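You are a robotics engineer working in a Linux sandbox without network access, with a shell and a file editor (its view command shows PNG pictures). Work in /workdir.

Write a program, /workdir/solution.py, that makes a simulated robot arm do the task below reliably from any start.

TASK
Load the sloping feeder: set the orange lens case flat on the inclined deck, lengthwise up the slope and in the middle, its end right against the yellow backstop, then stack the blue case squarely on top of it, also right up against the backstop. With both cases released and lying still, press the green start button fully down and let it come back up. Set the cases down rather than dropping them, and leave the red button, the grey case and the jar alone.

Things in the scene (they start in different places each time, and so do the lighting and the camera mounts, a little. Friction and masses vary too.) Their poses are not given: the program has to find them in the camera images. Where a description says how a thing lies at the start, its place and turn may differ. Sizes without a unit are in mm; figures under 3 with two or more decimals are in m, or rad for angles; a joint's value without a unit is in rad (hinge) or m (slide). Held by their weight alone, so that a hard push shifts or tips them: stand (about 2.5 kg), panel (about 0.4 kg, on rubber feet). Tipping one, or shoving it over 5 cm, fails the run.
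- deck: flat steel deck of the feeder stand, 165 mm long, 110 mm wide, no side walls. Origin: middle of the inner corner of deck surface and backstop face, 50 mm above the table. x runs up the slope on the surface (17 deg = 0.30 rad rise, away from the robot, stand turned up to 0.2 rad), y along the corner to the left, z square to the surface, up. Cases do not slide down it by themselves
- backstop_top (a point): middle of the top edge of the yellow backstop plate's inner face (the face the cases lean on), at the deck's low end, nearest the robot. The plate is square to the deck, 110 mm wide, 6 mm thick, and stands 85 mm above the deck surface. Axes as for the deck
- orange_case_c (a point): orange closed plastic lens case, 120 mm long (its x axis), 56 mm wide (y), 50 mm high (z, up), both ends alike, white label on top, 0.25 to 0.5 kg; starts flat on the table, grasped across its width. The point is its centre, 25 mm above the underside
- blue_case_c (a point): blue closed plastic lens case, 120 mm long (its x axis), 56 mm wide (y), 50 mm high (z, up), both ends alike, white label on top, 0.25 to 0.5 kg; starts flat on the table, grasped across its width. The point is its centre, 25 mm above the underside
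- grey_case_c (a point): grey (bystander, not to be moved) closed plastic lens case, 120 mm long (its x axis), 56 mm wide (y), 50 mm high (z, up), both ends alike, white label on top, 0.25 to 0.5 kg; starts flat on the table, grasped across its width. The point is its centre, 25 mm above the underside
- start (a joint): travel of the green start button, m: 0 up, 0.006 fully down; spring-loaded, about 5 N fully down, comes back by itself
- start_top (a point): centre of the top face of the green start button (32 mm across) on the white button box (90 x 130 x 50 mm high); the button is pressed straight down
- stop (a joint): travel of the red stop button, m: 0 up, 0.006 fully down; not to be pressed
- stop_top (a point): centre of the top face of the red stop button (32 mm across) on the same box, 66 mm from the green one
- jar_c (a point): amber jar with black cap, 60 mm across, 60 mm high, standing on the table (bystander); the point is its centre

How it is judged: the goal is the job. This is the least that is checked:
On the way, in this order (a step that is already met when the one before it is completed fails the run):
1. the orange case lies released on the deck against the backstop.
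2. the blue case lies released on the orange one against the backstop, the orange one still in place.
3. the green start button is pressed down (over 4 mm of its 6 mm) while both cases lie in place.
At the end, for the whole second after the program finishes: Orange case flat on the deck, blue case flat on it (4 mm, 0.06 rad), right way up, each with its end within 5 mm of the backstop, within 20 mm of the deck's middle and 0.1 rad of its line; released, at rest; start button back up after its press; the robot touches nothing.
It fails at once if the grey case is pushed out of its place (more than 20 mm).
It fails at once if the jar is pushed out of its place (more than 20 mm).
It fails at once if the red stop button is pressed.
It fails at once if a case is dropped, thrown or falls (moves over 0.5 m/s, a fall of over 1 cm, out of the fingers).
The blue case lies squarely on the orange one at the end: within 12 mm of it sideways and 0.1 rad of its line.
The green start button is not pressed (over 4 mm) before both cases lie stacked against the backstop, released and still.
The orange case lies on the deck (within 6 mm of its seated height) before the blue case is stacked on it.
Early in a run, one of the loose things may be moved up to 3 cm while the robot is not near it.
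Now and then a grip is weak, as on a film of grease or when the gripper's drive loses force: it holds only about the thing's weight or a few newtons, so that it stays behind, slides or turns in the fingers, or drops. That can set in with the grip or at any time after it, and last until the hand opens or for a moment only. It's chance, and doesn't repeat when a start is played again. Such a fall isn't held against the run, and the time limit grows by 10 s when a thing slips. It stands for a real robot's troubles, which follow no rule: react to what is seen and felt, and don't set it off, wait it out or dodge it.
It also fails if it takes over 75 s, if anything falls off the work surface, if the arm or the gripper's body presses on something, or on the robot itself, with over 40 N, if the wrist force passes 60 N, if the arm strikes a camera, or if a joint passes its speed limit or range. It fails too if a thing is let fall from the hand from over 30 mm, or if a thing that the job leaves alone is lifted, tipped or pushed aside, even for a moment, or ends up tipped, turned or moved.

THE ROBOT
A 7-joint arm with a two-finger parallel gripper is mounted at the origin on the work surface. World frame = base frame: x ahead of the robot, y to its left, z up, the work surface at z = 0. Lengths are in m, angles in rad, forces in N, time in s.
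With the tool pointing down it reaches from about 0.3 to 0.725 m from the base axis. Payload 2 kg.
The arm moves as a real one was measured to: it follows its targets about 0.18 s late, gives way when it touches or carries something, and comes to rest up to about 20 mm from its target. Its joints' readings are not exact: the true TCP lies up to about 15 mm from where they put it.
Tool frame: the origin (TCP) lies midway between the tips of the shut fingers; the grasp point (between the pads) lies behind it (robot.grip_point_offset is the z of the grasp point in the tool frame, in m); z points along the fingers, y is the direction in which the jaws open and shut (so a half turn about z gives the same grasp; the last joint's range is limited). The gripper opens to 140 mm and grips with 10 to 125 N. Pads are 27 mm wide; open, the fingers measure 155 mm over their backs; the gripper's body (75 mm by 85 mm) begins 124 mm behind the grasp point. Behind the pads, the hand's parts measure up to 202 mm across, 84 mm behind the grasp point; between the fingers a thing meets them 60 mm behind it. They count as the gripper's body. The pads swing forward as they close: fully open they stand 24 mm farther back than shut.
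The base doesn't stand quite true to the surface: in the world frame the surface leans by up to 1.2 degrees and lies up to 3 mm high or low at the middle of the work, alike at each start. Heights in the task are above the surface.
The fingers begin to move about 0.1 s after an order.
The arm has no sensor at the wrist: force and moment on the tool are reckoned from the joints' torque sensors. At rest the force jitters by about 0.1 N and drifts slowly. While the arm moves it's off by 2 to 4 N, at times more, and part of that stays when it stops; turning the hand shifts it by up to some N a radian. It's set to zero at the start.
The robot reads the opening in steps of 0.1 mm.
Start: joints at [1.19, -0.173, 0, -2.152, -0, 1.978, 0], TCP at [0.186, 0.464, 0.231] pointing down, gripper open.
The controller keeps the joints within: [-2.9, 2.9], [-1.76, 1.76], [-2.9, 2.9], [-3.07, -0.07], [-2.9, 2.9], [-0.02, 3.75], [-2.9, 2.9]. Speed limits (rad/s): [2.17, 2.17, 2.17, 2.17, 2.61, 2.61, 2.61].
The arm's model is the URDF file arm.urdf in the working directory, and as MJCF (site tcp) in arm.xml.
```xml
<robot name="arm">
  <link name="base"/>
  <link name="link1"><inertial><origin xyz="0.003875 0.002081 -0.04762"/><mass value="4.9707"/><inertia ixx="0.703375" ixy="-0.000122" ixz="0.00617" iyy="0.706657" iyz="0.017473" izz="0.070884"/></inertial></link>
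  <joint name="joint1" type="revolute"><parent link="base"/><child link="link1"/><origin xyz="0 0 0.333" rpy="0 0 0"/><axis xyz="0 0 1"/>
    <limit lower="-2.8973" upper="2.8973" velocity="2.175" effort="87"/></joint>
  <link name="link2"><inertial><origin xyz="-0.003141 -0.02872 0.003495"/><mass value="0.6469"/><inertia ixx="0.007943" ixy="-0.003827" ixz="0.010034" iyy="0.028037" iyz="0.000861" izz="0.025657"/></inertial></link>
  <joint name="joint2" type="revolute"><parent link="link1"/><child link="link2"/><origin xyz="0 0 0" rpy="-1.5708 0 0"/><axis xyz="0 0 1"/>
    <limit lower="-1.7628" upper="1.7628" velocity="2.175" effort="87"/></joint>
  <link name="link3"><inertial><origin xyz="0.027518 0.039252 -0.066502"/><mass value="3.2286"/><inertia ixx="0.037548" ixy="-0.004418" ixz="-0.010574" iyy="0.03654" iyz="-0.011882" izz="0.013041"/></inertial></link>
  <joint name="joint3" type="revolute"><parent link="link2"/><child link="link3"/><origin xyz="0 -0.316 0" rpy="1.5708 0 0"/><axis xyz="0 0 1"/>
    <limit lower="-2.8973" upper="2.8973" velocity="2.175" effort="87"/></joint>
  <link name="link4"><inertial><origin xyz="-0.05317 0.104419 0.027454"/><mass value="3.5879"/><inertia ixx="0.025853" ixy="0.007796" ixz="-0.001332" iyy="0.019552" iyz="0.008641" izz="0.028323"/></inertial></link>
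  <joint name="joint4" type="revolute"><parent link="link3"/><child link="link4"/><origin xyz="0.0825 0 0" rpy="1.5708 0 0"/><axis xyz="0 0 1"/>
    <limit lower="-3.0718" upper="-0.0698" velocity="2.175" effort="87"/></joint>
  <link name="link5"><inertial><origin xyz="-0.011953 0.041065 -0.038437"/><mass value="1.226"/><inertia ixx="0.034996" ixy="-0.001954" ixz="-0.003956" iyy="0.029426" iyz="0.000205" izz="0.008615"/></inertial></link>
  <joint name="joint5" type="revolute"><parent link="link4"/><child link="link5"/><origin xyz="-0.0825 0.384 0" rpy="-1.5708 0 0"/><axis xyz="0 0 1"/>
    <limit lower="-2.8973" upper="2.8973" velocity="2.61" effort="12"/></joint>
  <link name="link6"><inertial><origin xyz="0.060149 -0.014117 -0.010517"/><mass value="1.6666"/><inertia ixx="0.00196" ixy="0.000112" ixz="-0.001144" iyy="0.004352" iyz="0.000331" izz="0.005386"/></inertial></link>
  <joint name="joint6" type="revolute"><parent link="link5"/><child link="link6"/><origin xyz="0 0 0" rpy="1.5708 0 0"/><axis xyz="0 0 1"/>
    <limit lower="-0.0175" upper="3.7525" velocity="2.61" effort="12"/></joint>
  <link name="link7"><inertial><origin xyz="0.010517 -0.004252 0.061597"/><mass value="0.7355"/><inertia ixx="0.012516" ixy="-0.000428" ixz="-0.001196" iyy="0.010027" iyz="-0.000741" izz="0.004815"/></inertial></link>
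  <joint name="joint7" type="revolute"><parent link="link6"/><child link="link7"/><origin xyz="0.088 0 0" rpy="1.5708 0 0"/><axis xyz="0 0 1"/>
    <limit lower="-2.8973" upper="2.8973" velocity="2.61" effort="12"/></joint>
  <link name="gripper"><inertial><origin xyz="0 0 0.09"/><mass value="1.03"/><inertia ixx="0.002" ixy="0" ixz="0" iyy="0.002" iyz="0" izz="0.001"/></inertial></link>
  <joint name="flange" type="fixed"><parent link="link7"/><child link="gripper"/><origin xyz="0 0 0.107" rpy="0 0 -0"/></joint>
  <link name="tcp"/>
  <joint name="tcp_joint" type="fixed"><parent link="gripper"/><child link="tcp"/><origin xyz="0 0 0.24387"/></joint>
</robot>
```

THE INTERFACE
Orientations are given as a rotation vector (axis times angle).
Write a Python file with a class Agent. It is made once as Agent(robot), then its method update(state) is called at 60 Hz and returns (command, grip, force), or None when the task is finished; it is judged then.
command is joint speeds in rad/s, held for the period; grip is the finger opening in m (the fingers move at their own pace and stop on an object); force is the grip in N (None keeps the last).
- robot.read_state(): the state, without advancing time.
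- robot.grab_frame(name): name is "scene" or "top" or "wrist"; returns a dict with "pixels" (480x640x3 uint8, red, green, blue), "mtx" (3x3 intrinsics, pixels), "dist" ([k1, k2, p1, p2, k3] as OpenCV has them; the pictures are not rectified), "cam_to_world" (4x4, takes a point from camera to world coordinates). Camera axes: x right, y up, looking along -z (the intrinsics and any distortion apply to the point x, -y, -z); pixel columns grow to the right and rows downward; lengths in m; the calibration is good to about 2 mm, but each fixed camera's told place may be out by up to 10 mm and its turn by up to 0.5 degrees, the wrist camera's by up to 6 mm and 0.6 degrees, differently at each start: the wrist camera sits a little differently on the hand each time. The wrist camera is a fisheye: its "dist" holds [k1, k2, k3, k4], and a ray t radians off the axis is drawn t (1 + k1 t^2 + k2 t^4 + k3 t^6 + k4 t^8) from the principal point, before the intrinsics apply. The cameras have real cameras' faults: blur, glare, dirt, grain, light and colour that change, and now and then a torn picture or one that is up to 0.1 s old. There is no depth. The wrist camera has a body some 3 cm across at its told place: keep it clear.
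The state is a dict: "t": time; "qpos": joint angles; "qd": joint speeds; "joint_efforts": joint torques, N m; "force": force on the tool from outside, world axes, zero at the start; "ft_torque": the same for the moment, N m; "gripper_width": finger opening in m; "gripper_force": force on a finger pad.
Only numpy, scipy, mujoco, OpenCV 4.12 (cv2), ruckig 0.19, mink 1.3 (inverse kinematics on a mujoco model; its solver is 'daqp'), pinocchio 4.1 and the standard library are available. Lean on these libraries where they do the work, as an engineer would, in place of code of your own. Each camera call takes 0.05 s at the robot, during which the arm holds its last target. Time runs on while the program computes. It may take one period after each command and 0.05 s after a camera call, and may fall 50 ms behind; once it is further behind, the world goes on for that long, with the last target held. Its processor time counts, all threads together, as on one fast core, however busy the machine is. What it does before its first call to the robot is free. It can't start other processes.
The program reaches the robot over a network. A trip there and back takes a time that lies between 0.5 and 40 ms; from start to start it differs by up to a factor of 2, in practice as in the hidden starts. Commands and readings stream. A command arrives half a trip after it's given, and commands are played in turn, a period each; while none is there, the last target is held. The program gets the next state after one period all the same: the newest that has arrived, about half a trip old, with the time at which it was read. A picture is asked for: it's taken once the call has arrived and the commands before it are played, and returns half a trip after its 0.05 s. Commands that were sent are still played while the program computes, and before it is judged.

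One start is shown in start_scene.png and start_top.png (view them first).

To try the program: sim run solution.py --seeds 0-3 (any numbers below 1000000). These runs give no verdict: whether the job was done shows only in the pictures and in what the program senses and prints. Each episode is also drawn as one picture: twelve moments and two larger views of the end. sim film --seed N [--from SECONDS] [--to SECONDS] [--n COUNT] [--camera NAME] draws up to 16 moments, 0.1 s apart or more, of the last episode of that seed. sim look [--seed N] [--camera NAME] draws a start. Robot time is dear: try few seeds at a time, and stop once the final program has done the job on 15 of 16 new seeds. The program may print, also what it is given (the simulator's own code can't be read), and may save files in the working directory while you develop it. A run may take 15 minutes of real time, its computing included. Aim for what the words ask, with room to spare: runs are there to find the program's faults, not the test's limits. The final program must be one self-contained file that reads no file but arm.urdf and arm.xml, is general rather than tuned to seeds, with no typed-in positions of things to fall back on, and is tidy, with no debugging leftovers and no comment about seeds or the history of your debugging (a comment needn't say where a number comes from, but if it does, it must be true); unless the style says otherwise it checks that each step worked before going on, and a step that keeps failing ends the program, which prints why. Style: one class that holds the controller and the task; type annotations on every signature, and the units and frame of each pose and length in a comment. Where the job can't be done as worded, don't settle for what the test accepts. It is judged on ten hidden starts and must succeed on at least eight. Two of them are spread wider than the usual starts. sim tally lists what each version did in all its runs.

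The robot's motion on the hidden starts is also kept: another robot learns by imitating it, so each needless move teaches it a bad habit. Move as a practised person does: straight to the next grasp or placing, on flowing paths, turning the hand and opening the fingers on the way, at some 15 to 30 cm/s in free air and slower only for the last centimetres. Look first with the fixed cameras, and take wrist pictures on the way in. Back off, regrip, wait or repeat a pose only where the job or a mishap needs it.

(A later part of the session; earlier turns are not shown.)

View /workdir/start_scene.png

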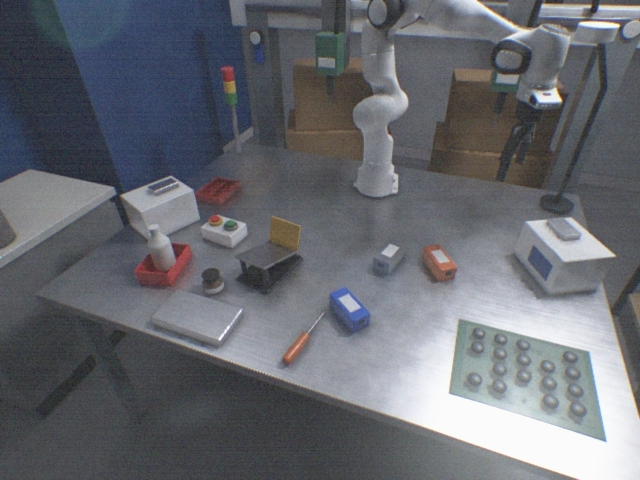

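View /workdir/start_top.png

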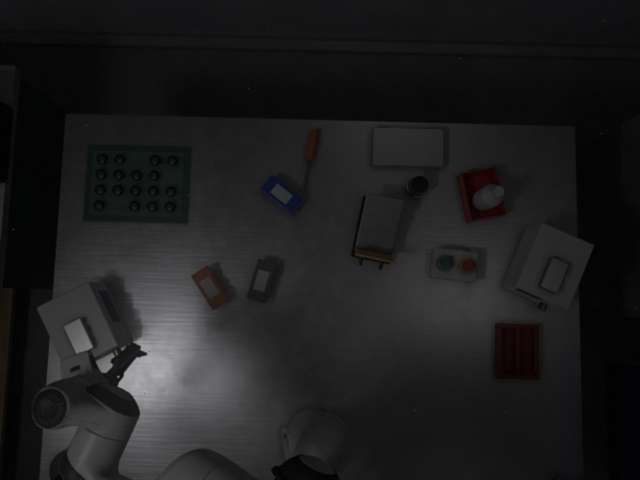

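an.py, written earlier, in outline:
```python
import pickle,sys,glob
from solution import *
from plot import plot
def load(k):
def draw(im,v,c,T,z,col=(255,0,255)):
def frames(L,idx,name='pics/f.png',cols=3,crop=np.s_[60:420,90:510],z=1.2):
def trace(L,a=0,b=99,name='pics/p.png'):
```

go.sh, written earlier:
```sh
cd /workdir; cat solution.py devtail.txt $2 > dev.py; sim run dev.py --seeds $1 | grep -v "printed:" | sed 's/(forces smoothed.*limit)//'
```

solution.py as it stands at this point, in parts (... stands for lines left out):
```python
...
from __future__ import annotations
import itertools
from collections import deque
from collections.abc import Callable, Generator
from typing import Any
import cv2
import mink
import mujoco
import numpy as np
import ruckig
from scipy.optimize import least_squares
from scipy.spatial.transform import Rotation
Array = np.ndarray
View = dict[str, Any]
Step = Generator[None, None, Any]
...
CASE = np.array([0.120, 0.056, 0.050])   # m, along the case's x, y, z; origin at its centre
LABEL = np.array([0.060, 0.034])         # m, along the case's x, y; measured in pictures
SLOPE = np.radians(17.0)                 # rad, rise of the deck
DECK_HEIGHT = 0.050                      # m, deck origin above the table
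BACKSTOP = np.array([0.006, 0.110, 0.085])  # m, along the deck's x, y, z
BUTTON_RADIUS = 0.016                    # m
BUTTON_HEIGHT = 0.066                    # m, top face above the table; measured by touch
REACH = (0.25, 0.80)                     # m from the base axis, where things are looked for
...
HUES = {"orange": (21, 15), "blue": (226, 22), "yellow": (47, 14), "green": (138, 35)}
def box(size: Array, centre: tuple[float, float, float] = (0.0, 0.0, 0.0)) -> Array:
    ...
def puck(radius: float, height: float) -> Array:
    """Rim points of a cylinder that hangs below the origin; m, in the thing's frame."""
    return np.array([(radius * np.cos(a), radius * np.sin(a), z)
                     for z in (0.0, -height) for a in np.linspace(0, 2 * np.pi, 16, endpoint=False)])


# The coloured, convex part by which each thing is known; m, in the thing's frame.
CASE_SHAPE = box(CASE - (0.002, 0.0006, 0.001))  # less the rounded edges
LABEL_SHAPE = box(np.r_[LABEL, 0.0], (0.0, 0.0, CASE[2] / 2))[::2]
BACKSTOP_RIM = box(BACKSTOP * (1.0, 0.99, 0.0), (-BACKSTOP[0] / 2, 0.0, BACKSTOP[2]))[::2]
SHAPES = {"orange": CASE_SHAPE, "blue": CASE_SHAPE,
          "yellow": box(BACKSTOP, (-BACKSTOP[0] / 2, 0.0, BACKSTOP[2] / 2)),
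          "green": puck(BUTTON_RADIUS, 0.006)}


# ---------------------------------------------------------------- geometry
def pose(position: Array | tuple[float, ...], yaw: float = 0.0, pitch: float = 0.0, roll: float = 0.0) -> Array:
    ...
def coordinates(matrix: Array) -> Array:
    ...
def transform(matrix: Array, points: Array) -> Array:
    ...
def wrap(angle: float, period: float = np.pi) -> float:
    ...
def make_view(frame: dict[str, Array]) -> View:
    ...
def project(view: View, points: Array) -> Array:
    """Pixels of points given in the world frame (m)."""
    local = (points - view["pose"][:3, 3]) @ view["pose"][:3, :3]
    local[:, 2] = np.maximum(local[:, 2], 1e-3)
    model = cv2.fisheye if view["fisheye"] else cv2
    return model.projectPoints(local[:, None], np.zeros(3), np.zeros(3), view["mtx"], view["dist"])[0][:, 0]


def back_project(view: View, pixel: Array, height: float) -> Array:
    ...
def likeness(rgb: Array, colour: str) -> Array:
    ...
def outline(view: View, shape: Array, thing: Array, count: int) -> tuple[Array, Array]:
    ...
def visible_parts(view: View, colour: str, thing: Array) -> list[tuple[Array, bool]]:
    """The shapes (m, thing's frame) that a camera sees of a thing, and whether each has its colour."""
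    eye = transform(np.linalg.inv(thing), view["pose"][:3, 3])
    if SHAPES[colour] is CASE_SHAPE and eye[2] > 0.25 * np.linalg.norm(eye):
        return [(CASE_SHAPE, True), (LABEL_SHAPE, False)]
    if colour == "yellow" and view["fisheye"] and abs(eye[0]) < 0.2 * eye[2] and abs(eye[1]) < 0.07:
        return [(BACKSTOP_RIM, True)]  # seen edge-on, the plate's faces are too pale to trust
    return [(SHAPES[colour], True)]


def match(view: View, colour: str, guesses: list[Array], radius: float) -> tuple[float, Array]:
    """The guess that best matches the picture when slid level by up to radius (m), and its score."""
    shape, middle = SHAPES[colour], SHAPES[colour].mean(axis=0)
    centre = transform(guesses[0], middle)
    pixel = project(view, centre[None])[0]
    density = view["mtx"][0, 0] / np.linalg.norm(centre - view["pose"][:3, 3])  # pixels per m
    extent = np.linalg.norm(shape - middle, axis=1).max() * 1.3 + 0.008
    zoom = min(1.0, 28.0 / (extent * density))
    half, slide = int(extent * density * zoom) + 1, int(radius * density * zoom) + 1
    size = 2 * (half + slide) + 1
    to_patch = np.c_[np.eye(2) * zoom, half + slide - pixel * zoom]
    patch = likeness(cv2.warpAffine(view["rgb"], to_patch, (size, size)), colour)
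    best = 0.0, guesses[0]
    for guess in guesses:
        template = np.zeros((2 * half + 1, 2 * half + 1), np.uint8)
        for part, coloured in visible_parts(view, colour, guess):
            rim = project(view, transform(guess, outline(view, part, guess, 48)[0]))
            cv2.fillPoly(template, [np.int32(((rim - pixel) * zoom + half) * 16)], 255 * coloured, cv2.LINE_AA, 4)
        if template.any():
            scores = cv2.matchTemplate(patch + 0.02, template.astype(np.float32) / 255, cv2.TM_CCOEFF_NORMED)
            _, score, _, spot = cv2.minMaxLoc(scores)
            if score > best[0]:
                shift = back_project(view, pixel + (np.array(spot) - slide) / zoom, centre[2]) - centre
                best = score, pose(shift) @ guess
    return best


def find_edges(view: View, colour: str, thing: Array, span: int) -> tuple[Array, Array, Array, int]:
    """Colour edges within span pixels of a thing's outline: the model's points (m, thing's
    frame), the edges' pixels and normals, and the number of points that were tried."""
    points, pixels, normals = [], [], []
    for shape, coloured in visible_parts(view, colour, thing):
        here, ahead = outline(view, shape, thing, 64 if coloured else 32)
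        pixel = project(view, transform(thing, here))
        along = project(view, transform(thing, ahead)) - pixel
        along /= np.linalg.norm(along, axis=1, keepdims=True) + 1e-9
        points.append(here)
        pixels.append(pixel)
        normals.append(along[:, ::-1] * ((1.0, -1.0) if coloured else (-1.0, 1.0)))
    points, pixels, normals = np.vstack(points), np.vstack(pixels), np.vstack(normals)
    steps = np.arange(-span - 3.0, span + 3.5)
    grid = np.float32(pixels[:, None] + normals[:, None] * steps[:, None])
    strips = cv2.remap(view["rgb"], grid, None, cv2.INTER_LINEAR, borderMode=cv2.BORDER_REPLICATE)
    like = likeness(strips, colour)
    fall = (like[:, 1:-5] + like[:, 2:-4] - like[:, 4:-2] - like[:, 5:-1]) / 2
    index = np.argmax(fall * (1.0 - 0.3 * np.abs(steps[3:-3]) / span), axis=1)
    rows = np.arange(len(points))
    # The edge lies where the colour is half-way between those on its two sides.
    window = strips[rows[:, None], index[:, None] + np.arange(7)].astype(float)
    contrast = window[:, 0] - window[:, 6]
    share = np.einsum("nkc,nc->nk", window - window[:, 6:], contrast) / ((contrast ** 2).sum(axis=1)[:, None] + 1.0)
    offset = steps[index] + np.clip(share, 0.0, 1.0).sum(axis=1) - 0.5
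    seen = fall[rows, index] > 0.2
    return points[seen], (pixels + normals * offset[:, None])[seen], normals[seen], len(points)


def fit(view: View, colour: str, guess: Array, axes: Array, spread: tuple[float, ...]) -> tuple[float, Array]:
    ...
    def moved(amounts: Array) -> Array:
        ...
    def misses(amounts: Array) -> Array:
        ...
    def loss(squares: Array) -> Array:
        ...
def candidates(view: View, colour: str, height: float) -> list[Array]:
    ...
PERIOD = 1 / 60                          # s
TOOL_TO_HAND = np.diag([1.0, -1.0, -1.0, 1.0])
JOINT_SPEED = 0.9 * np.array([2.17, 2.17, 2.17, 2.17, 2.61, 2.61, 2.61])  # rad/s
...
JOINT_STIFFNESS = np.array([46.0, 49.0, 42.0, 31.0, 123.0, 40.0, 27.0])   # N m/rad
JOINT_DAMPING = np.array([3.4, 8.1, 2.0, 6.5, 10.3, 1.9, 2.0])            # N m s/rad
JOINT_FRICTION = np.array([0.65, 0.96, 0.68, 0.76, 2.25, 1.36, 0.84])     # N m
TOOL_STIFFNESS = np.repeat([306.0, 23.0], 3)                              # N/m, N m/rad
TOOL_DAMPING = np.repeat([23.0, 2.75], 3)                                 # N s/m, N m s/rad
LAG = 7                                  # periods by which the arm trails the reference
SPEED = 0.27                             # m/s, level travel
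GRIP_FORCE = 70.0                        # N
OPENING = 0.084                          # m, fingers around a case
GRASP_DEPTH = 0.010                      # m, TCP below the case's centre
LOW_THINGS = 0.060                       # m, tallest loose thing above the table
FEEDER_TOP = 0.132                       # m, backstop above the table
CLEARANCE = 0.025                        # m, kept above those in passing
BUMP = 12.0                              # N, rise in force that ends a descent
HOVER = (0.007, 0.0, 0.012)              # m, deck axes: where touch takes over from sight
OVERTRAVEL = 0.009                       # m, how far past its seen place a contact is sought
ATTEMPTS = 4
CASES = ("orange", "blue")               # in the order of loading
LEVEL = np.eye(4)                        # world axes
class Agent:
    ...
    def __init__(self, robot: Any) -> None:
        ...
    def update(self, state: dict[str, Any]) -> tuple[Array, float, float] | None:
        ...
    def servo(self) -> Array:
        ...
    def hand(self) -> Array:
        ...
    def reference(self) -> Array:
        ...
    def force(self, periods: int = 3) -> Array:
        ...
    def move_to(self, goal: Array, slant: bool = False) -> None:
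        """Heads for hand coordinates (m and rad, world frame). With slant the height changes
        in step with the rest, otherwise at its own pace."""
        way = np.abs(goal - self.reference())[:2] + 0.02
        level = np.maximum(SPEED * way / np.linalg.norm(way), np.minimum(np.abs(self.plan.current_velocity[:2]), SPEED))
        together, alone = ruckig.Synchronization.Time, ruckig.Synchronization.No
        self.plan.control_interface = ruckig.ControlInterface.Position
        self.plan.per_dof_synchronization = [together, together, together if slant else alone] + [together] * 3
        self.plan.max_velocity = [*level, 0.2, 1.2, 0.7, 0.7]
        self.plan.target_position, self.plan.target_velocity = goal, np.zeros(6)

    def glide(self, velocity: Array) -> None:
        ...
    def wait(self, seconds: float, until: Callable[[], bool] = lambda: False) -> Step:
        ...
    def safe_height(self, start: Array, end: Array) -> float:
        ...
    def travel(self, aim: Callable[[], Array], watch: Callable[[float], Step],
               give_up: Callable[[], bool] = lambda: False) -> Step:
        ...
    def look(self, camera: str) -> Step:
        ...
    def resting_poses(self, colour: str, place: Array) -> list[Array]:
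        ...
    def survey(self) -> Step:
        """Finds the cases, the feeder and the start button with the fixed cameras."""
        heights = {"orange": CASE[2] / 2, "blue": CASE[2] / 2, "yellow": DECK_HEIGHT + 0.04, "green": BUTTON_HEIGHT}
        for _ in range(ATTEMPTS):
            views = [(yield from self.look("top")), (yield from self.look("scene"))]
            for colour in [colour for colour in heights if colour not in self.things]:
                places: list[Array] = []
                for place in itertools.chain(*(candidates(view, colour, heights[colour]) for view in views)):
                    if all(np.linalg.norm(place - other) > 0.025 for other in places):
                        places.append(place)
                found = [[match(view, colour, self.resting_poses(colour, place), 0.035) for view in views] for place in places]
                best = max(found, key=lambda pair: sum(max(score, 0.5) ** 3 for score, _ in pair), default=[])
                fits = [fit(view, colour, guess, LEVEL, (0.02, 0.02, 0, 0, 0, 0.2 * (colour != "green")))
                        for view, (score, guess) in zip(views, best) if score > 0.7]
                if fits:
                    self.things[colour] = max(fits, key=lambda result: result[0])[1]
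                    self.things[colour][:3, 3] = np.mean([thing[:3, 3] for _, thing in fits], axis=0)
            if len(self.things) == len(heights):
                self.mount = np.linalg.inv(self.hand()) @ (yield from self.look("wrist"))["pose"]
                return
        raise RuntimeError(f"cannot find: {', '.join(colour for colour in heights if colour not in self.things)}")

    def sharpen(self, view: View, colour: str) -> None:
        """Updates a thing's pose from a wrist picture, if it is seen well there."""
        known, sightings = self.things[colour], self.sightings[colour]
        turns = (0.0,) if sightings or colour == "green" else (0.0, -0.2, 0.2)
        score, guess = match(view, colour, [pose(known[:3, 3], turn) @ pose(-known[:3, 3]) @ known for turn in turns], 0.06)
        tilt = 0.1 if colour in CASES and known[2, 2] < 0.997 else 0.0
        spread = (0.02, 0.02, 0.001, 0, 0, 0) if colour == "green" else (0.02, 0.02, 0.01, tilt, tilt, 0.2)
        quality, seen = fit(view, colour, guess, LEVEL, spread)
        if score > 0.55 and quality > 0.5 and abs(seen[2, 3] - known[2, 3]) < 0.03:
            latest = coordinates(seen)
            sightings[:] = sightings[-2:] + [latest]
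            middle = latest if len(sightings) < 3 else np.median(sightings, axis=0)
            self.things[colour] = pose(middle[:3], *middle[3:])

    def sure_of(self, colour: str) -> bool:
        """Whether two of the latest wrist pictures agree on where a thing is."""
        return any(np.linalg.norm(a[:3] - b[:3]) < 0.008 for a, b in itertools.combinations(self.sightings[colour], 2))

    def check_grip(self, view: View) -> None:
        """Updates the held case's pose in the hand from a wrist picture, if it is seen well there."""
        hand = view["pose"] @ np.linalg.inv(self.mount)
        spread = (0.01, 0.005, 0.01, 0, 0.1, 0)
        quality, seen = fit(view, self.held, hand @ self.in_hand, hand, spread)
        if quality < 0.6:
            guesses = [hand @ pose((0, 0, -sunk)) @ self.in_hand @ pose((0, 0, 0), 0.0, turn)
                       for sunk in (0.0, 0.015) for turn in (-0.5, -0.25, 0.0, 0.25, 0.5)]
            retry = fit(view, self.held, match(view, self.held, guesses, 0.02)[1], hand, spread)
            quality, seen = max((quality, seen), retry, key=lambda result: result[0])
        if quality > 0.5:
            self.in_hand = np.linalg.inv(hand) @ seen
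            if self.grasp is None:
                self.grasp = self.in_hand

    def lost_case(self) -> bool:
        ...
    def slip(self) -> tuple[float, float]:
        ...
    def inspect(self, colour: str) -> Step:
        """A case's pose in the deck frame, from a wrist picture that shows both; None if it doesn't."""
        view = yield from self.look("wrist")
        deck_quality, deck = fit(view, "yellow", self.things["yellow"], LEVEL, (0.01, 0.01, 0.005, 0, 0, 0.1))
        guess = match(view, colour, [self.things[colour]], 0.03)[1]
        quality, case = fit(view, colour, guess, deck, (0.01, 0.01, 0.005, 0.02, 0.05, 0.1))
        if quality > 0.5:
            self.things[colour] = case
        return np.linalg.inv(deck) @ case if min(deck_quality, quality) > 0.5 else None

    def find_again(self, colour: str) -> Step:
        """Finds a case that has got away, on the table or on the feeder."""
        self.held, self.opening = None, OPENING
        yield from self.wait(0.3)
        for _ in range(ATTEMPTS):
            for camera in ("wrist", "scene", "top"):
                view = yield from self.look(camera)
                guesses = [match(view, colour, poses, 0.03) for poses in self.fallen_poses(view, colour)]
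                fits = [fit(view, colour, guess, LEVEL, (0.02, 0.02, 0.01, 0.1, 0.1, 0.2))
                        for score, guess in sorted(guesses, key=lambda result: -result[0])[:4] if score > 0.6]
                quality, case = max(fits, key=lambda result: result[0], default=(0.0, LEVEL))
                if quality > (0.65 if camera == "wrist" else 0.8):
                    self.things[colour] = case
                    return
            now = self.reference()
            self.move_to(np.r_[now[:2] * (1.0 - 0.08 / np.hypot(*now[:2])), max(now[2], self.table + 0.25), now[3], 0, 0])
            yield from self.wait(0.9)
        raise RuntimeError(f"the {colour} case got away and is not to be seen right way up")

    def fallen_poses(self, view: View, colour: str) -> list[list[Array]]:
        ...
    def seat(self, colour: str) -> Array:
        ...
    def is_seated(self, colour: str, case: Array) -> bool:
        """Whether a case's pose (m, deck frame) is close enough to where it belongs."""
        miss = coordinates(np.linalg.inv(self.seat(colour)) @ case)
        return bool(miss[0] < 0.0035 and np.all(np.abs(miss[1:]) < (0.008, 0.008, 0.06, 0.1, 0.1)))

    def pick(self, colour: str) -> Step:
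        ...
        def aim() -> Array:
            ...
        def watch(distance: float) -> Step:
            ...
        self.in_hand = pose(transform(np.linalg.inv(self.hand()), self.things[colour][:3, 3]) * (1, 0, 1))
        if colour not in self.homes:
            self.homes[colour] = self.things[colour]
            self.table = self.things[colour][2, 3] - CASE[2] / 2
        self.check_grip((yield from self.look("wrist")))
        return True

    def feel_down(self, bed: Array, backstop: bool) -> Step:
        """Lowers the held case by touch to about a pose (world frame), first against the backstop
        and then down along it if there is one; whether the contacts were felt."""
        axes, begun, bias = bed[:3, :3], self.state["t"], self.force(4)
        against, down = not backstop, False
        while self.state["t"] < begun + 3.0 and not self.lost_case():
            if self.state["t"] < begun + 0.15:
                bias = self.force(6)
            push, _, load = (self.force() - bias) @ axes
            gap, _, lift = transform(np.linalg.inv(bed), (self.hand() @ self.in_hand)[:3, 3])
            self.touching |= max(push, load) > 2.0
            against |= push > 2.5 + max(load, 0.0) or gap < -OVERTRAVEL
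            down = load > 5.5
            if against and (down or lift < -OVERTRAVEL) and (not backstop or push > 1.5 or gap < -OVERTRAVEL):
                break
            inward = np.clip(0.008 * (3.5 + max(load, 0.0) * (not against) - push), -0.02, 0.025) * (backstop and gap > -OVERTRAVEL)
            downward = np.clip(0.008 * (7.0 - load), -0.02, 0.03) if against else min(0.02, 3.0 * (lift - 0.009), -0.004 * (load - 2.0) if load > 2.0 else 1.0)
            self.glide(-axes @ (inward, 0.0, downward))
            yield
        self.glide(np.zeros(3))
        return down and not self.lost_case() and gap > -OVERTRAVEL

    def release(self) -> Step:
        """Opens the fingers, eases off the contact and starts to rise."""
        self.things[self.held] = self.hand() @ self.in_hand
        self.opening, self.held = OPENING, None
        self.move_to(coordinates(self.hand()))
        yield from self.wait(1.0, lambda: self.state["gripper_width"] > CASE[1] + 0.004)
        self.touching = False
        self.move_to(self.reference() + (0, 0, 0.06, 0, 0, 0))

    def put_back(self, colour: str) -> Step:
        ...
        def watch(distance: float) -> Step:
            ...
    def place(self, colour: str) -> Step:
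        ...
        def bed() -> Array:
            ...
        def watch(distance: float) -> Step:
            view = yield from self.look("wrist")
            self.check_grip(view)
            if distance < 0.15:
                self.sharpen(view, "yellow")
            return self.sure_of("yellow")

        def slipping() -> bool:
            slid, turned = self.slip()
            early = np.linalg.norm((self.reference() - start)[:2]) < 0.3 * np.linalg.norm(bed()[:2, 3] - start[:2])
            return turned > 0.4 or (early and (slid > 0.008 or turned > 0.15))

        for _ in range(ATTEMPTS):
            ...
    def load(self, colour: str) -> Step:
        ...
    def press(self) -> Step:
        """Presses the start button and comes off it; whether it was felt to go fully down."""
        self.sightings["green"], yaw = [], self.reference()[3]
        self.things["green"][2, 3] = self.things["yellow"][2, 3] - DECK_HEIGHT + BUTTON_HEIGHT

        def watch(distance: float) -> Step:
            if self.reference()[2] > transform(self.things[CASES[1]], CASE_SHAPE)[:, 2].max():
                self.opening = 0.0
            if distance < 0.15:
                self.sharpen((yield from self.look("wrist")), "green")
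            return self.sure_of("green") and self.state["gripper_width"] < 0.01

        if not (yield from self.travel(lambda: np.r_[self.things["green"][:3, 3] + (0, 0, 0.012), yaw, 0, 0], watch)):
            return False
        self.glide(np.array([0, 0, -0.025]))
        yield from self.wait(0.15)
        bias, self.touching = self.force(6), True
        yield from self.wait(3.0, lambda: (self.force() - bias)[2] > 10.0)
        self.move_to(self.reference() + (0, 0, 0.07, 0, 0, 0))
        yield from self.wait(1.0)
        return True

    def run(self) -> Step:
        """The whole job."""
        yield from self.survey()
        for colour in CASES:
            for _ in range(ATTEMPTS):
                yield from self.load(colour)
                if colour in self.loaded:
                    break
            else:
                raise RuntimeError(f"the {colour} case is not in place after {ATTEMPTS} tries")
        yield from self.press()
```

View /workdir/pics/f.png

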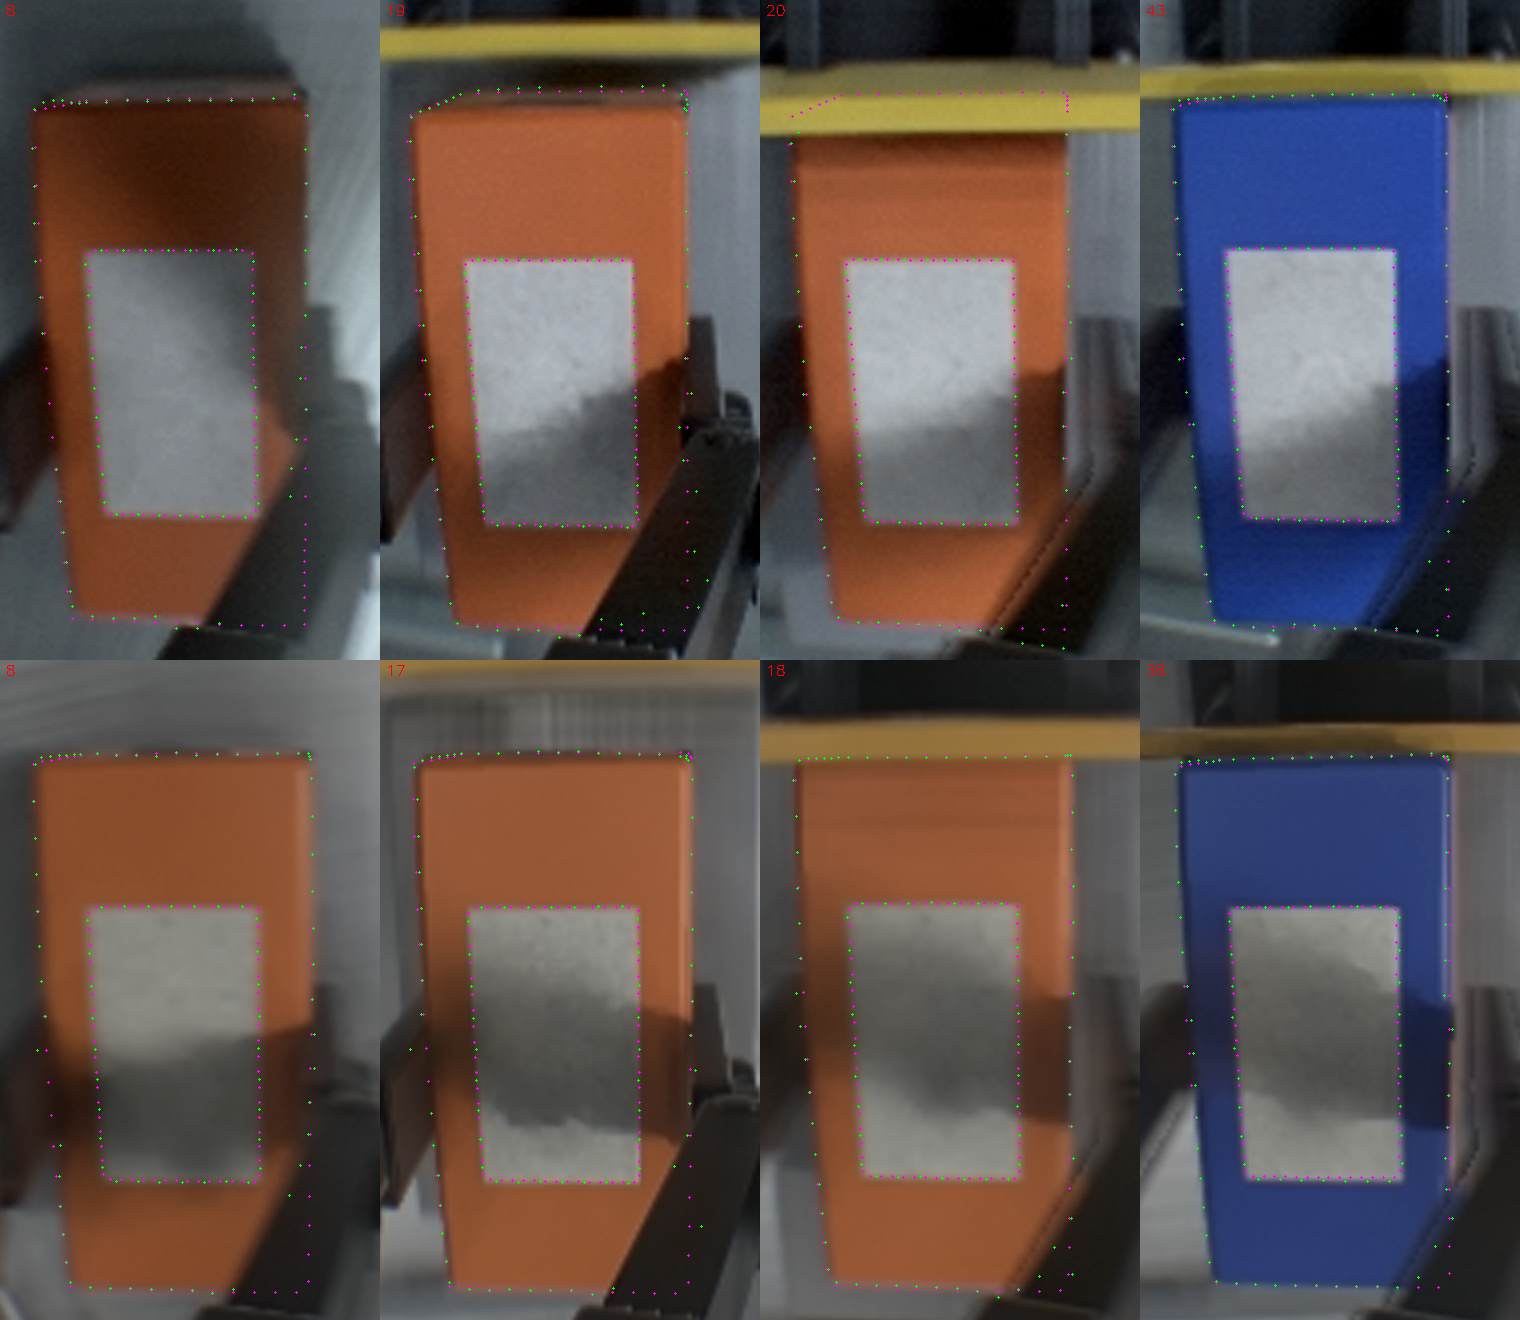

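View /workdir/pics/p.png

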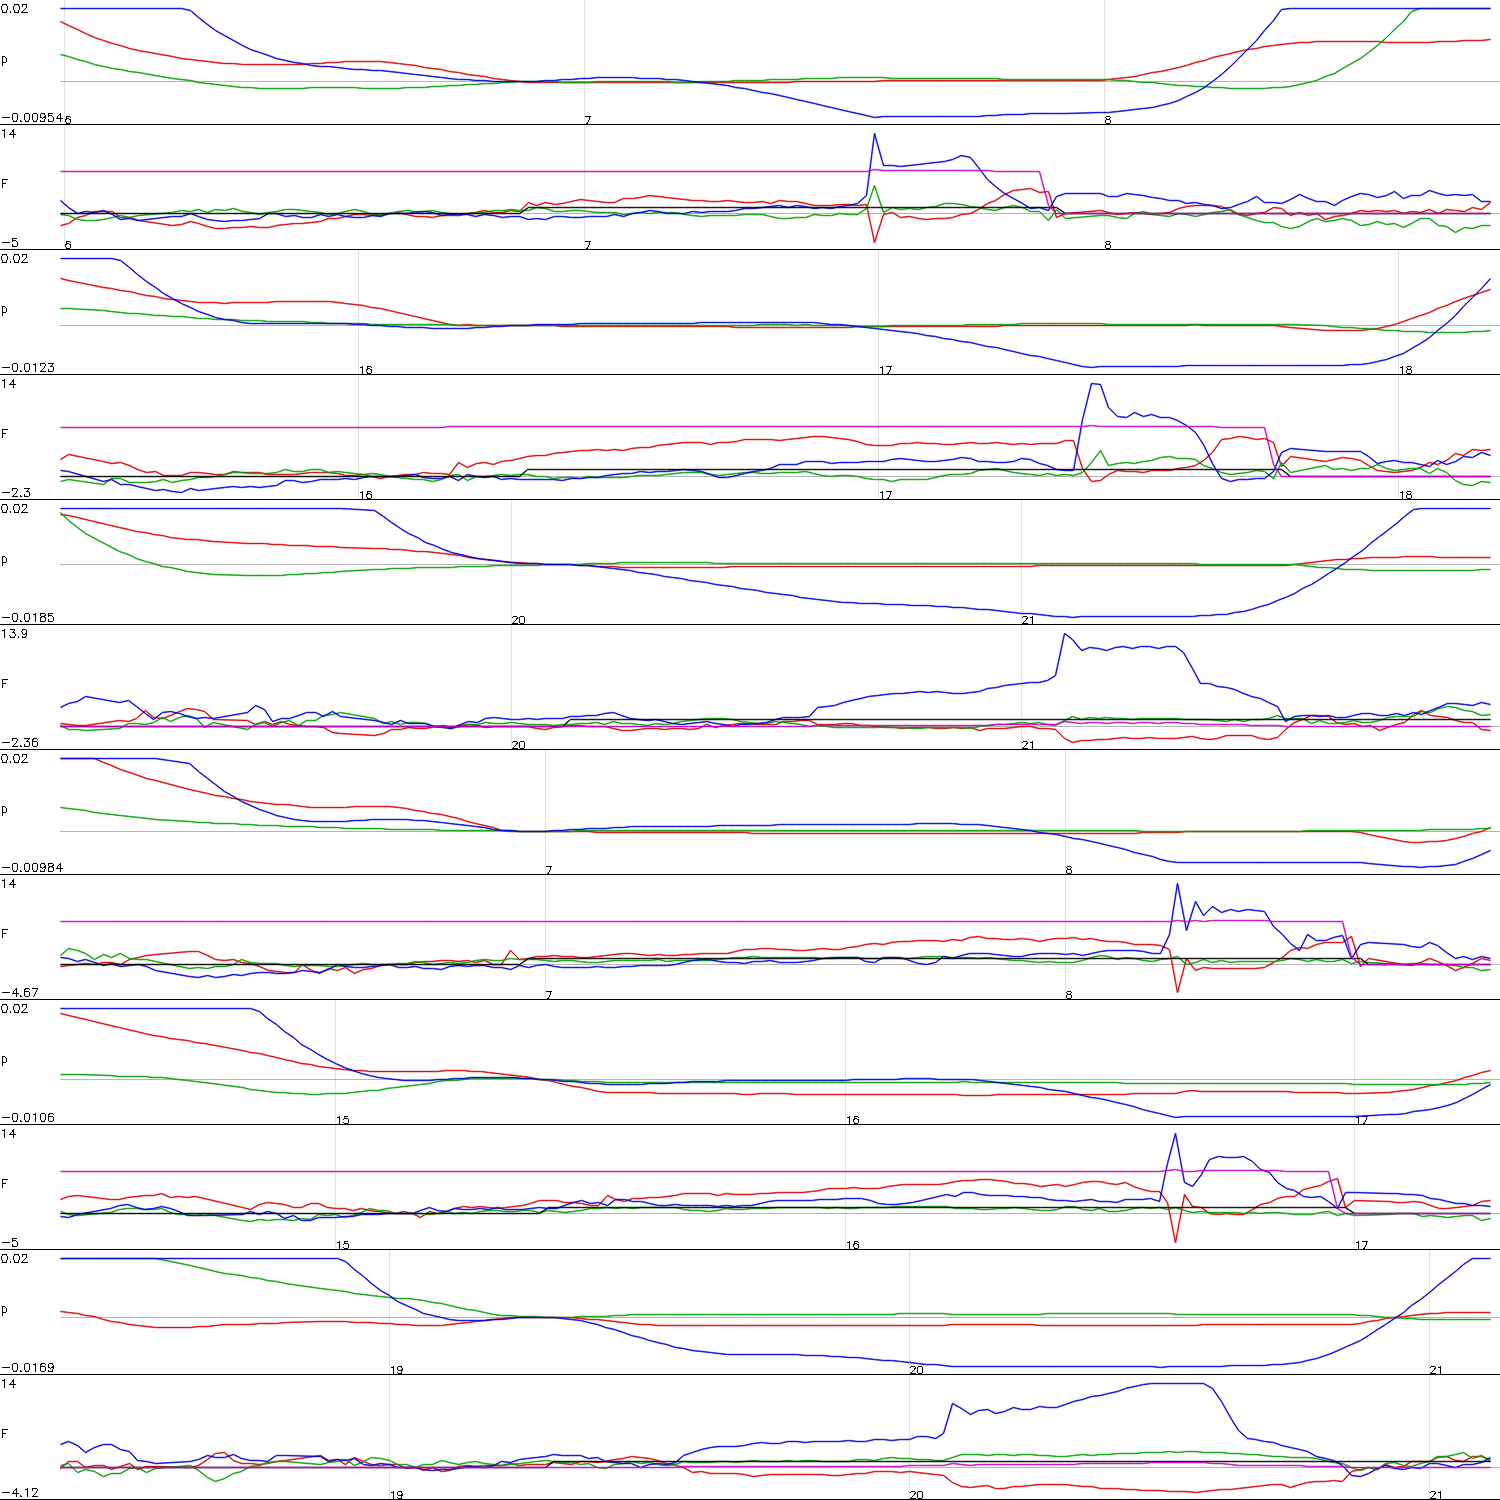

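```bash
cd /workdir; cat > ed.py <<'E'
class Ed:
    def __init__(s): s.s=open('solution.py').read()
    def rep(s,a,b):
        assert s.s.count(a)==1,(s.s.count(a),a)
        s.s=s.s.replace(a,b)
    def between(s,a,b,new):
        i=s.s.index(a);j=s.s.index(b,i+1) if b else len(s.s);s.s=s.s[:i]+new+s.s[j:]
    def save(s): open('solution.py','w').write(s.s)
E
python - <<'E'
from ed import Ed
e=Ed()
e.between('BACKSTOP_RIM =','SHAPES =','')
e.rep('box(BACKSTOP, (-BACK','box(BACKSTOP - (0.0, 0.001, 0.0), (-BACK')
e.between('    if colour == "yellow" and view["fisheye"]','    return [(SHAPES[colour], True)]','')
e.rep('''def match(''','''def on_grazing_face(view: View, shape: Array, thing: Array, points: Array) -> Array:
    """Which points (m, thing's frame) border a box's face that is seen nearly edge-on: too pale to trust."""
    sight = transform(np.linalg.inv(thing), view["pose"][:3, 3]) - points
    sight /= np.linalg.norm(sight, axis=1, keepdims=True)
    facing = sight * (np.isclose(points, shape.max(axis=0)) * 1.0 - np.isclose(points, shape.min(axis=0)))
    return ((facing > 0.015) & (facing < 0.2)).any(axis=1)


def match(''')
e.rep('''        pixel = project(view, transform(thing, here))
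        along''','''        trusted = ~on_grazing_face(view, shape, thing, here)
        here, ahead = here[trusted], ahead[trusted]
        pixel = project(view, transform(thing, here))
        along''')
e.rep('''    local[:, 2] = np.maximum(local[:, 2], 1e-3)
''','''    local[:, 2] = np.maximum(local[:, 2], 1e-3)
    if len(points) == 0:
        return np.zeros((0, 2))
''')
e.save()
E
cat > v.py <<'E'
from an import *
for key in ['940.136','260.239','256.026']:
  L=load(key);o=[];y=[]
  for k,c,g,q0,T0,sp in L['fit']:
    n,f,st=L['f'][k]
    if n!='wrist' or q0<.5: continue
    v=make_view(f);hand=v['pose']@np.linalg.inv(L['mount'])
    if c in CASES and sp[4]>0:
        q,T=fit(v,c,T0,hand,(.01,.005,.01,0,.1,0));X=np.linalg.inv(hand)@T
        o.append([k,q,*(transform(X,np.array([0,0,.025]))*1e3),coordinates(X)[4]*1e3,coordinates(np.linalg.inv(hand)@T0)[4]*1e3])
    if c=='yellow':
        sc,g=match(v,c,[g],.06)
        q,T=fit(v,c,g,LEVEL,(.02,.02,.01,0,0,.2));y.append([k,sc,q,*coordinates(T)[:4]*1e3,T0[2,3]*1e3])
  print(np.array(o).round(1)[::2]);print(np.array(y).round(2))
E
python v.py
```

```text
[[  8.    0.8   0.9   3.5  28.7  -7.2 -29.6]
 [ 10.    0.8   0.7   3.5  28.9 -19.8 -36.6]
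 [ 12.    0.8   1.8   3.4  26.9  -9.3 -30.2]
 [ 14.    0.8   1.6   3.6  27.1 -13.8 -36.3]
 [ 16.    0.9   4.9   4.6  36.2 -46.5 -28.6]
 [ 23.    0.8  -2.9   3.6  31.9   4.  -17.5]]
[[   8.      0.87    0.95  499.93 -112.95   59.68 -190.07   61.38]
 [   9.      0.88    0.92  500.91 -110.33   63.08 -189.99   64.46]
 [  10.      0.89    0.97  500.42 -112.99   64.04 -200.12   67.22]
 [  11.      0.93    0.97  499.69 -113.95   66.92 -196.02   68.73]
 [  12.      0.91    0.86  498.27 -111.6    68.19 -167.91   67.41]
 [  13.      0.87    0.83  495.66 -110.94   67.18 -159.8    44.52]
 [  14.      0.78    0.97  493.62 -120.94   50.54 -178.29   50.64]
 [  15.      0.83    0.94  493.5  -118.43   51.66 -173.19 -123.02]
 [  16.      0.91    0.53  492.57 -116.2    52.79 -181.48   53.26]
 [  17.      0.94    1.    494.3  -115.83   54.14 -166.77   53.47]]
[[  8.    0.7   1.8  -2.   30.4   5.4 -37.7]
 [ 10.    0.7   1.6  -1.8  31.   13.2 -33.6]
 [ 12.    0.7   1.7  -1.8  30.7   8.5 -13.7]
 [ 14.    0.8   1.3  -1.5  31.5   4.9  -5.1]
 [ 16.    0.8   1.7  -1.5  30.1 -10.5   2.2]
 [ 18.    0.8   1.4  -1.6  30.7   0.5   2.7]
 [ 20.    0.9   1.4  -1.1  30.9  23.4  25.4]
 [ 29.    0.8   0.5  -1.5  34.5  -1.4 -34.9]
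 [ 31.    0.8   0.7  -1.6  34.   -1.1 -27.6]
 [ 33.    0.8   0.5  -1.3  34.9   7.6 -17.5]
 [ 35.    0.8   0.7  -1.5  34.3  -1.  -20.6]
 [ 37.    0.8   0.7  -1.5  34.2  -2.8 -20.4]
 [ 39.    0.8   0.6  -1.4  34.6   2.1 -22.1]
 [ 41.    0.8   1.   -1.7  33.1 -11.2 -23.2]
 [ 43.    0.9   1.8  -1.3  31.7 -36.1 -38.2]]
[[  13.      0.74    0.88  521.13 -171.4    50.2   169.04   56.68]
 [  14.      0.94    0.96  518.78 -167.35   56.35  183.07   54.82]
 [  15.      0.92    1.    520.07 -169.94   54.97  163.15   55.54]
 [  16.      0.91    1.    520.37 -170.58   54.92  183.36   54.41]
 [  17.      0.87    1.    520.38 -171.06   53.67  194.95   54.18]
 [  18.      0.87    1.    519.94 -170.78   53.43  192.35   54.5 ]
 [  19.      0.95    0.95  520.33 -169.41   53.37  196.1    53.61]
 [  20.      0.83    1.    519.91 -168.14   54.08  197.84   54.18]
 [  38.      0.88    1.    522.78 -174.01   56.45  188.86   60.75]
 [  39.      0.86    1.    519.62 -171.27   61.22  190.63   71.32]
 [  40.      0.87    1.    520.02 -171.25   54.53  193.15   55.46]
 [  41.      0.86    1.    519.98 -171.47   54.29  192.03   54.87]
 [  42.      0.89    1.    519.93 -171.06   53.79  193.57   54.27]
 [  43.      0.85    1.    520.07 -169.43   53.66  196.84   53.84]]
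[[  8.    0.8  -1.5   3.6  33.4  -3.6 -30.6]
 [ 10.    0.8  -1.9   3.5  32.9 -26.3 -31. ]
 [ 12.    0.8  -0.7   3.4  31.2 -25.  -31.1]
 [ 14.    0.8  -0.8   3.4  31.8 -14.  -19.7]
 [ 16.    0.8  -1.1   3.5  32.2 -15.9 -20.9]
 [ 18.    0.9  -0.4   3.6  32.6 -65.  -62.3]
 [ 25.    0.7  -1.2   3.4  31.2  -1.5 -27. ]
 [ 27.    0.8  -0.6   3.1  29.4 -13.9 -21.9]
 [ 29.    0.8  -0.3   3.   29.1 -11.7 -19. ]
 [ 31.    0.7   0.1   2.9  28.3 -11.6 -20.5]
 [ 33.    0.8  -0.1   3.   28.8 -10.  -23.8]
 [ 35.    0.8   0.1   2.8  28.3 -12.7 -21.2]
 [ 37.    0.7  -0.4   3.1  29.4  -6.9 -23.5]]
[[  13.      0.95    0.75  533.33 -113.29   61.45 -161.32   58.15]
 [  14.      0.93    0.82  530.71 -115.4    57.61 -165.04   60.11]
 [  15.      0.88    0.93  529.32 -120.02   51.22 -160.81   51.47]
 [  16.      0.82    0.97  529.48 -118.68   51.52 -159.06   51.98]
 [  17.      0.85    0.97  529.54 -117.77   51.55 -157.17   51.81]
 [  18.      0.75    0.97  529.44 -116.34   51.45 -157.26   51.52]
 [  31.      0.74    0.64  528.05 -141.85   52.44 -140.93   47.27]
 [  33.      0.84    0.74  531.85 -120.81   39.09 -156.54   40.5 ]
 [  34.      0.82    0.97  529.38 -119.51   50.65 -164.09   50.96]
 [  35.      0.76    0.97  529.82 -119.48   49.59 -163.33   50.63]
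 [  36.      0.78    0.97  529.36 -119.07   52.28 -163.65   52.32]
 [  37.      0.81    1.    529.79 -119.01   50.74 -164.12   51.48]
 [  38.      0.73    0.94  529.83 -117.58   51.77 -159.06   51.95]]
```

```bash
cd /workdir; python - <<'E'
from ed import Ed
e=Ed()
e.rep('[*level, 0.2, 1.2, 0.7, 0.7]','[*level, 0.2, 1.4, 0.7, 0.7]')
e.rep('''        spread = (0.02, 0.02, 0.001, 0, 0, 0) if colour == "green" else (0.02, 0.02, 0.01, tilt, tilt, 0.2)
''','''        rise = 0.0 if colour == "green" or (colour == "yellow" and self.loaded) else 0.01
        spread = (0.02, 0.02, rise, tilt, tilt, 0.0 if colour == "green" else 0.2)
''')
e.rep('''        return any(np.linalg.norm(a[:3] - b[:3]) < 0.008 for a, b in itertools.combinations(self.sightings[colour], 2))''',
'''        return any(np.all(np.abs(a - b)[:3] < (0.008, 0.008, 0.015))
                   for a, b in itertools.combinations(self.sightings[colour], 2))''')
e.rep('''            self.in_hand = np.linalg.inv(hand) @ seen
''','''            self.in_hand = np.linalg.inv(hand) @ seen
            turn, label = coordinates(self.in_hand)[4], (0.0, 0.0, CASE[2] / 2)
            if abs(turn) < 0.06:  # within the doubt of the fit: the case still sits square
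                self.in_hand = pose(transform(self.in_hand, np.array(label)) - label)
''')
e.rep('(0.01, 0.01, 0.005, 0.02, 0.05, 0.1))','(0.01, 0.01, 0.005, 0, 0, 0.1))')
e.rep('''        guess = match(view, colour, [self.things[colour]], 0.03)[1]
''','''        last = coordinates(np.linalg.inv(self.things["yellow"]) @ self.things[colour])
        guess = match(view, colour, [deck @ pose(last[:3], last[3])], 0.03)[1]
''')
e.rep('''        return bool(miss[0] < 0.0035 and np.all(np.abs(miss[1:]) < (0.008, 0.008, 0.06, 0.1, 0.1)))''','''        return bool(miss[0] < 0.0038 and np.all(np.abs(miss[1:4]) < (0.008, 0.008, 0.06)))''')
e.between('    def feel_down','    def release','''    def feel_down(self, bed: Array, backstop: bool) -> Step:
        """Lowers the held case by touch to about a pose (world frame), first against the backstop
        and then down along it if there is one; whether its bed was felt."""
        axes, begun, bias = bed[:3, :3], self.state["t"], self.force(4)
        against, down = not backstop, False
        while self.state["t"] < begun + 3.0 and not self.lost_case():
            if self.state["t"] < begun + 0.15:
                bias = self.force(6)
            push, _, load = (self.force() - bias) @ axes
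            gap, _, lift = transform(np.linalg.inv(bed), (self.hand() @ self.in_hand)[:3, 3])
            held_back = (self.hand()[:3, 3] - self.reference()[:3]) @ axes[:, 0]
            self.touching |= max(push, load) > 2.0
            against |= (push > 1.5 + max(load, 0.0) and held_back > 0.0055) or gap < -OVERTRAVEL
            down = load > 5.5
            if against and (down or lift < -OVERTRAVEL):
                break
            inward = np.clip(0.012 * (3.5 + max(load, 0.0) * (not against) - push), -0.02, 0.03)
            downward = 0.035 if against else np.clip(min(3.0 * (lift - 0.008), 0.01 * (2.0 - load)), -0.01, 0.02)
            self.glide(-axes @ (inward * (backstop and gap > -OVERTRAVEL), 0.0, downward))
            yield
        self.glide(np.zeros(3))
        return against and down and not self.lost_case()

''')
e.rep('''            if distance < 0.15:
                self.sharpen(view, "yellow")
            return self.sure_of("yellow")
''','''                if distance < 0.15:
                    self.sharpen(view, "yellow")
            return self.sure_of("yellow")
''')
e.rep('''            view = yield from self.look("wrist")
            self.check_grip(view)
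''','''            if distance < 0.15 or early():
                view = yield from self.look("wrist")
                self.check_grip(view)
''')
e.between('        def slipping()','        for _ in range(ATTEMPTS):','''        def early() -> bool:
            return np.linalg.norm((self.reference() - start)[:2]) < 0.2 * np.linalg.norm(bed()[:2, 3] - start[:2])

        def slipping() -> bool:
            slid, turned = self.slip()
            return turned > 0.4 or (early() and (slid > 0.010 or turned > 0.15))

''')
e.between('        self.glide(np.array([0, 0, -0.025]))','    def run','''        self.glide(np.array([0.0, 0.0, -0.035]))
        yield from self.wait(0.15)
        bias, self.touching, end = self.force(6), True, self.state["t"] + 2.5
        top = depth = self.hand()[2, 3]                  # m, world z where the spring was met, and now
        floor, load = self.things["green"][2, 3] - 0.020, 0.0
        while load < 9.0 and depth > floor and self.state["t"] < end:
            yield
            load, depth = (self.force(5) - bias)[2], self.hand()[2, 3]
            if (self.force(2) - bias)[2] < 2.0:
                top = depth
        self.glide(np.zeros(3))
        yield from self.wait(0.1)
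        depth = min(depth, self.hand()[2, 3])
        self.move_to(np.r_[self.reference()[:2], top + 0.05, yaw, 0, 0])
        yield from self.wait(2.0, lambda: self.hand()[2, 3] > top + 0.045)
        self.touching = False
        print("press", top - depth, top - self.things["green"][2, 3], load)
        return load >= 9.0 and top - depth > 0.003

''')
e.rep('''        yield from self.press()
''','''        for _ in range(ATTEMPTS):
            if (yield from self.press()):
                return
        raise RuntimeError(f"the start button was not felt to go down in {ATTEMPTS} tries")
''')
e.save()
E
cat > drop.txt <<'E'
_A2 = Agent
class Agent(_A2):
    def update(s, st):
        r = super().update(st)
        if r is None: return r
        if not hasattr(s, 'plan_drop'):
            s.rng = np.random.default_rng(); s.plan_drop = {c: s.rng.uniform(.3, 1.0) for c in CASES}; s.t_open = -9
        if s.held in s.plan_drop:
            a = s.homes[s.held][:2, 3]; b = (s.things['yellow'] @ pose((.06, 0, .05)))[:2, 3]
            fr = 1.03 - np.linalg.norm(s.hand()[:2, 3] - b) / np.linalg.norm(a - b)
            if fr > s.plan_drop[s.held]:
                print(f"forced drop {s.held} t={st['t']:.1f} frac={fr:.2f} z={s.hand()[2,3]:.3f}"); del s.plan_drop[s.held]; s.t_open = st['t']
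        return (r[0], .062, r[2]) if st['t'] < s.t_open + .25 else r
E
time bash go.sh 3-6 drop.txt
```

```text
seed 3: ran (26.67 s, 0.68 s of it while the program computed)
  peaks : {'wrist_N': 12.83, 'joint_speed': 0.82}
    forced drop orange t=4.8 frac=0.46 z=0.191
    3.5-5.3 place ['orange'] False
    5.3-5.6 find_again ['orange'] [0.579 0.03  0.029 2.75  0.027 0.023]
    10.2-11.2 feel_down [] (True, array([ 0.0018, -0.0012,  0.0032,  0.0005, -0.0138, -0.0048]), array([0.001, 0.   ]))
    11.4-11.5 inspect ['orange'] [ 0.0611 -0.0041  0.0274  0.0032  0.      0.    ]
    14.6-15.2 place ['blue'] False
    15.2-15.5 find_again ['blue'] [ 0.695 -0.032  0.03   2.205  0.007  0.001]
    forced drop blue t=18.7 frac=0.41 z=0.226
    20.2-21.2 feel_down [] (True, array([-0.0002, -0.001 ,  0.0041, -0.003 , -0.011 , -0.0034]), array([0.024, 0.136]))
    21.4-21.5 inspect ['blue'] [ 0.0598 -0.0068  0.0771 -0.0022  0.      0.    ]
    press 0.006501367922532836 0.005513404925994225 9.011718739877841
    21.5-25.1 press [] True
    /workdir/data/r_1799223542.725.pkl
seed 4: ran (30.12 s, 0.83 s of it while the program computed)
  peaks : {'wrist_N': 13.48, 'joint_speed': 0.48}
    forced drop orange t=5.6 frac=0.77 z=0.186
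    4.2-6.1 place ['orange'] False
    6.1-6.5 find_again ['orange'] [ 0.583 -0.256  0.092  2.623  0.313 -0.094]
    10.1-11.2 feel_down [] (True, array([ 0.0024, -0.0037,  0.001 , -0.0054, -0.019 , -0.0068]), array([0.001, 0.   ]))
    11.3-11.4 inspect ['orange'] [ 0.0607 -0.0057  0.0267  0.007   0.     -0.    ]
    forced drop blue t=17.0 frac=0.40 z=0.185
    15.3-17.4 place ['blue'] False
    17.4-19.0 find_again ['blue'] [ 0.427 -0.006  0.023  2.755  0.008 -0.02 ]
    23.6-24.7 feel_down [] (True, array([ 0.0012, -0.0004,  0.0038, -0.0037, -0.0181, -0.003 ]), array([0., 0.]))
    24.8-24.9 inspect ['blue'] None
    24.9-25.0 inspect ['blue'] [ 0.0607 -0.0053  0.0748  0.0026  0.     -0.    ]
    press 0.005905315993065291 0.011247988082898536 9.687934757933935
    25.0-28.5 press [] True
    /workdir/data/r_1799223534.333.pkl
seed 5: ran (27.72 s, 0.68 s of it while the program computed)
  peaks : {'wrist_N': 12.63, 'joint_speed': 0.53}
    forced drop orange t=5.2 frac=0.72 z=0.191
    3.6-5.7 place ['orange'] False
    5.7-6.1 find_again ['orange'] [ 0.62  -0.11   0.092 -0.196 -0.354  0.018]
    10.1-11.2 feel_down [] (True, array([ 0.0017, -0.001 , -0.0018,  0.0013, -0.018 , -0.0028]), array([0.001, 0.   ]))
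    11.4-11.5 inspect ['orange'] [ 0.0614 -0.0024  0.0253 -0.002   0.     -0.    ]
    forced drop blue t=16.9 frac=0.86 z=0.189
    15.0-17.4 place ['blue'] False
    17.4-17.7 find_again ['blue'] [ 0.585 -0.123  0.152 -0.002  0.017  0.   ]
    21.1-22.1 feel_down [] (True, array([ 0.0007, -0.0009,  0.0003,  0.0017, -0.0137, -0.0027]), array([0.002, 0.   ]))
    22.3-22.4 inspect ['blue'] [ 0.06   -0.0045  0.0759 -0.0055  0.     -0.    ]
    press 0.004315443851160561 0.005356379850564308 9.382278637874546
    22.4-26.1 press [] True
    /workdir/data/r_1799223525.613.pkl
seed 6: ran (29.34 s, 0.74 s of it while the program computed)
  peaks : {'wrist_N': 22.04, 'joint_speed': 0.45}
    forced drop orange t=5.8 frac=0.79 z=0.193
    4.0-6.2 place ['orange'] False
    6.2-6.6 find_again ['orange'] [ 0.475 -0.22   0.11   0.022 -0.258  0.075]
    10.3-11.4 feel_down [] (True, array([ 0.0007, -0.0018,  0.0008,  0.0011, -0.0154, -0.0073]), array([0.001, 0.   ]))
    11.6-11.6 inspect ['orange'] [ 0.061  -0.0037  0.0256  0.002   0.      0.    ]
    forced drop blue t=18.6 frac=0.96 z=0.206
    15.6-19.0 place ['blue'] False
    19.0-19.4 find_again ['blue'] [ 0.466 -0.253  0.147 -0.014 -0.288  0.01 ]
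    22.6-23.7 feel_down [] (True, array([ 0.0007, -0.0004,  0.0014, -0.001 , -0.0104, -0.0042]), array([0.001, 0.   ]))
    23.8-23.9 inspect ['blue'] [ 0.0602 -0.0059  0.077   0.0009  0.     -0.    ]
    press 0.005441199751549247 0.0006765055228098449 9.099328811691773
    23.9-27.7 press [] True
    /workdir/data/r_1799223533.607.pkl
seed 3 drawn, picture: /workdir/pics/film_25_3.png
seed 4 drawn, picture: /workdir/pics/film_25_4.png
seed 5 drawn, picture: /workdir/pics/film_25_5.png
seed 6 drawn, picture: /workdir/pics/film_25_6.png
4 run

real	2m2.415s
user	0m0.057s
sys	0m0.025s
```

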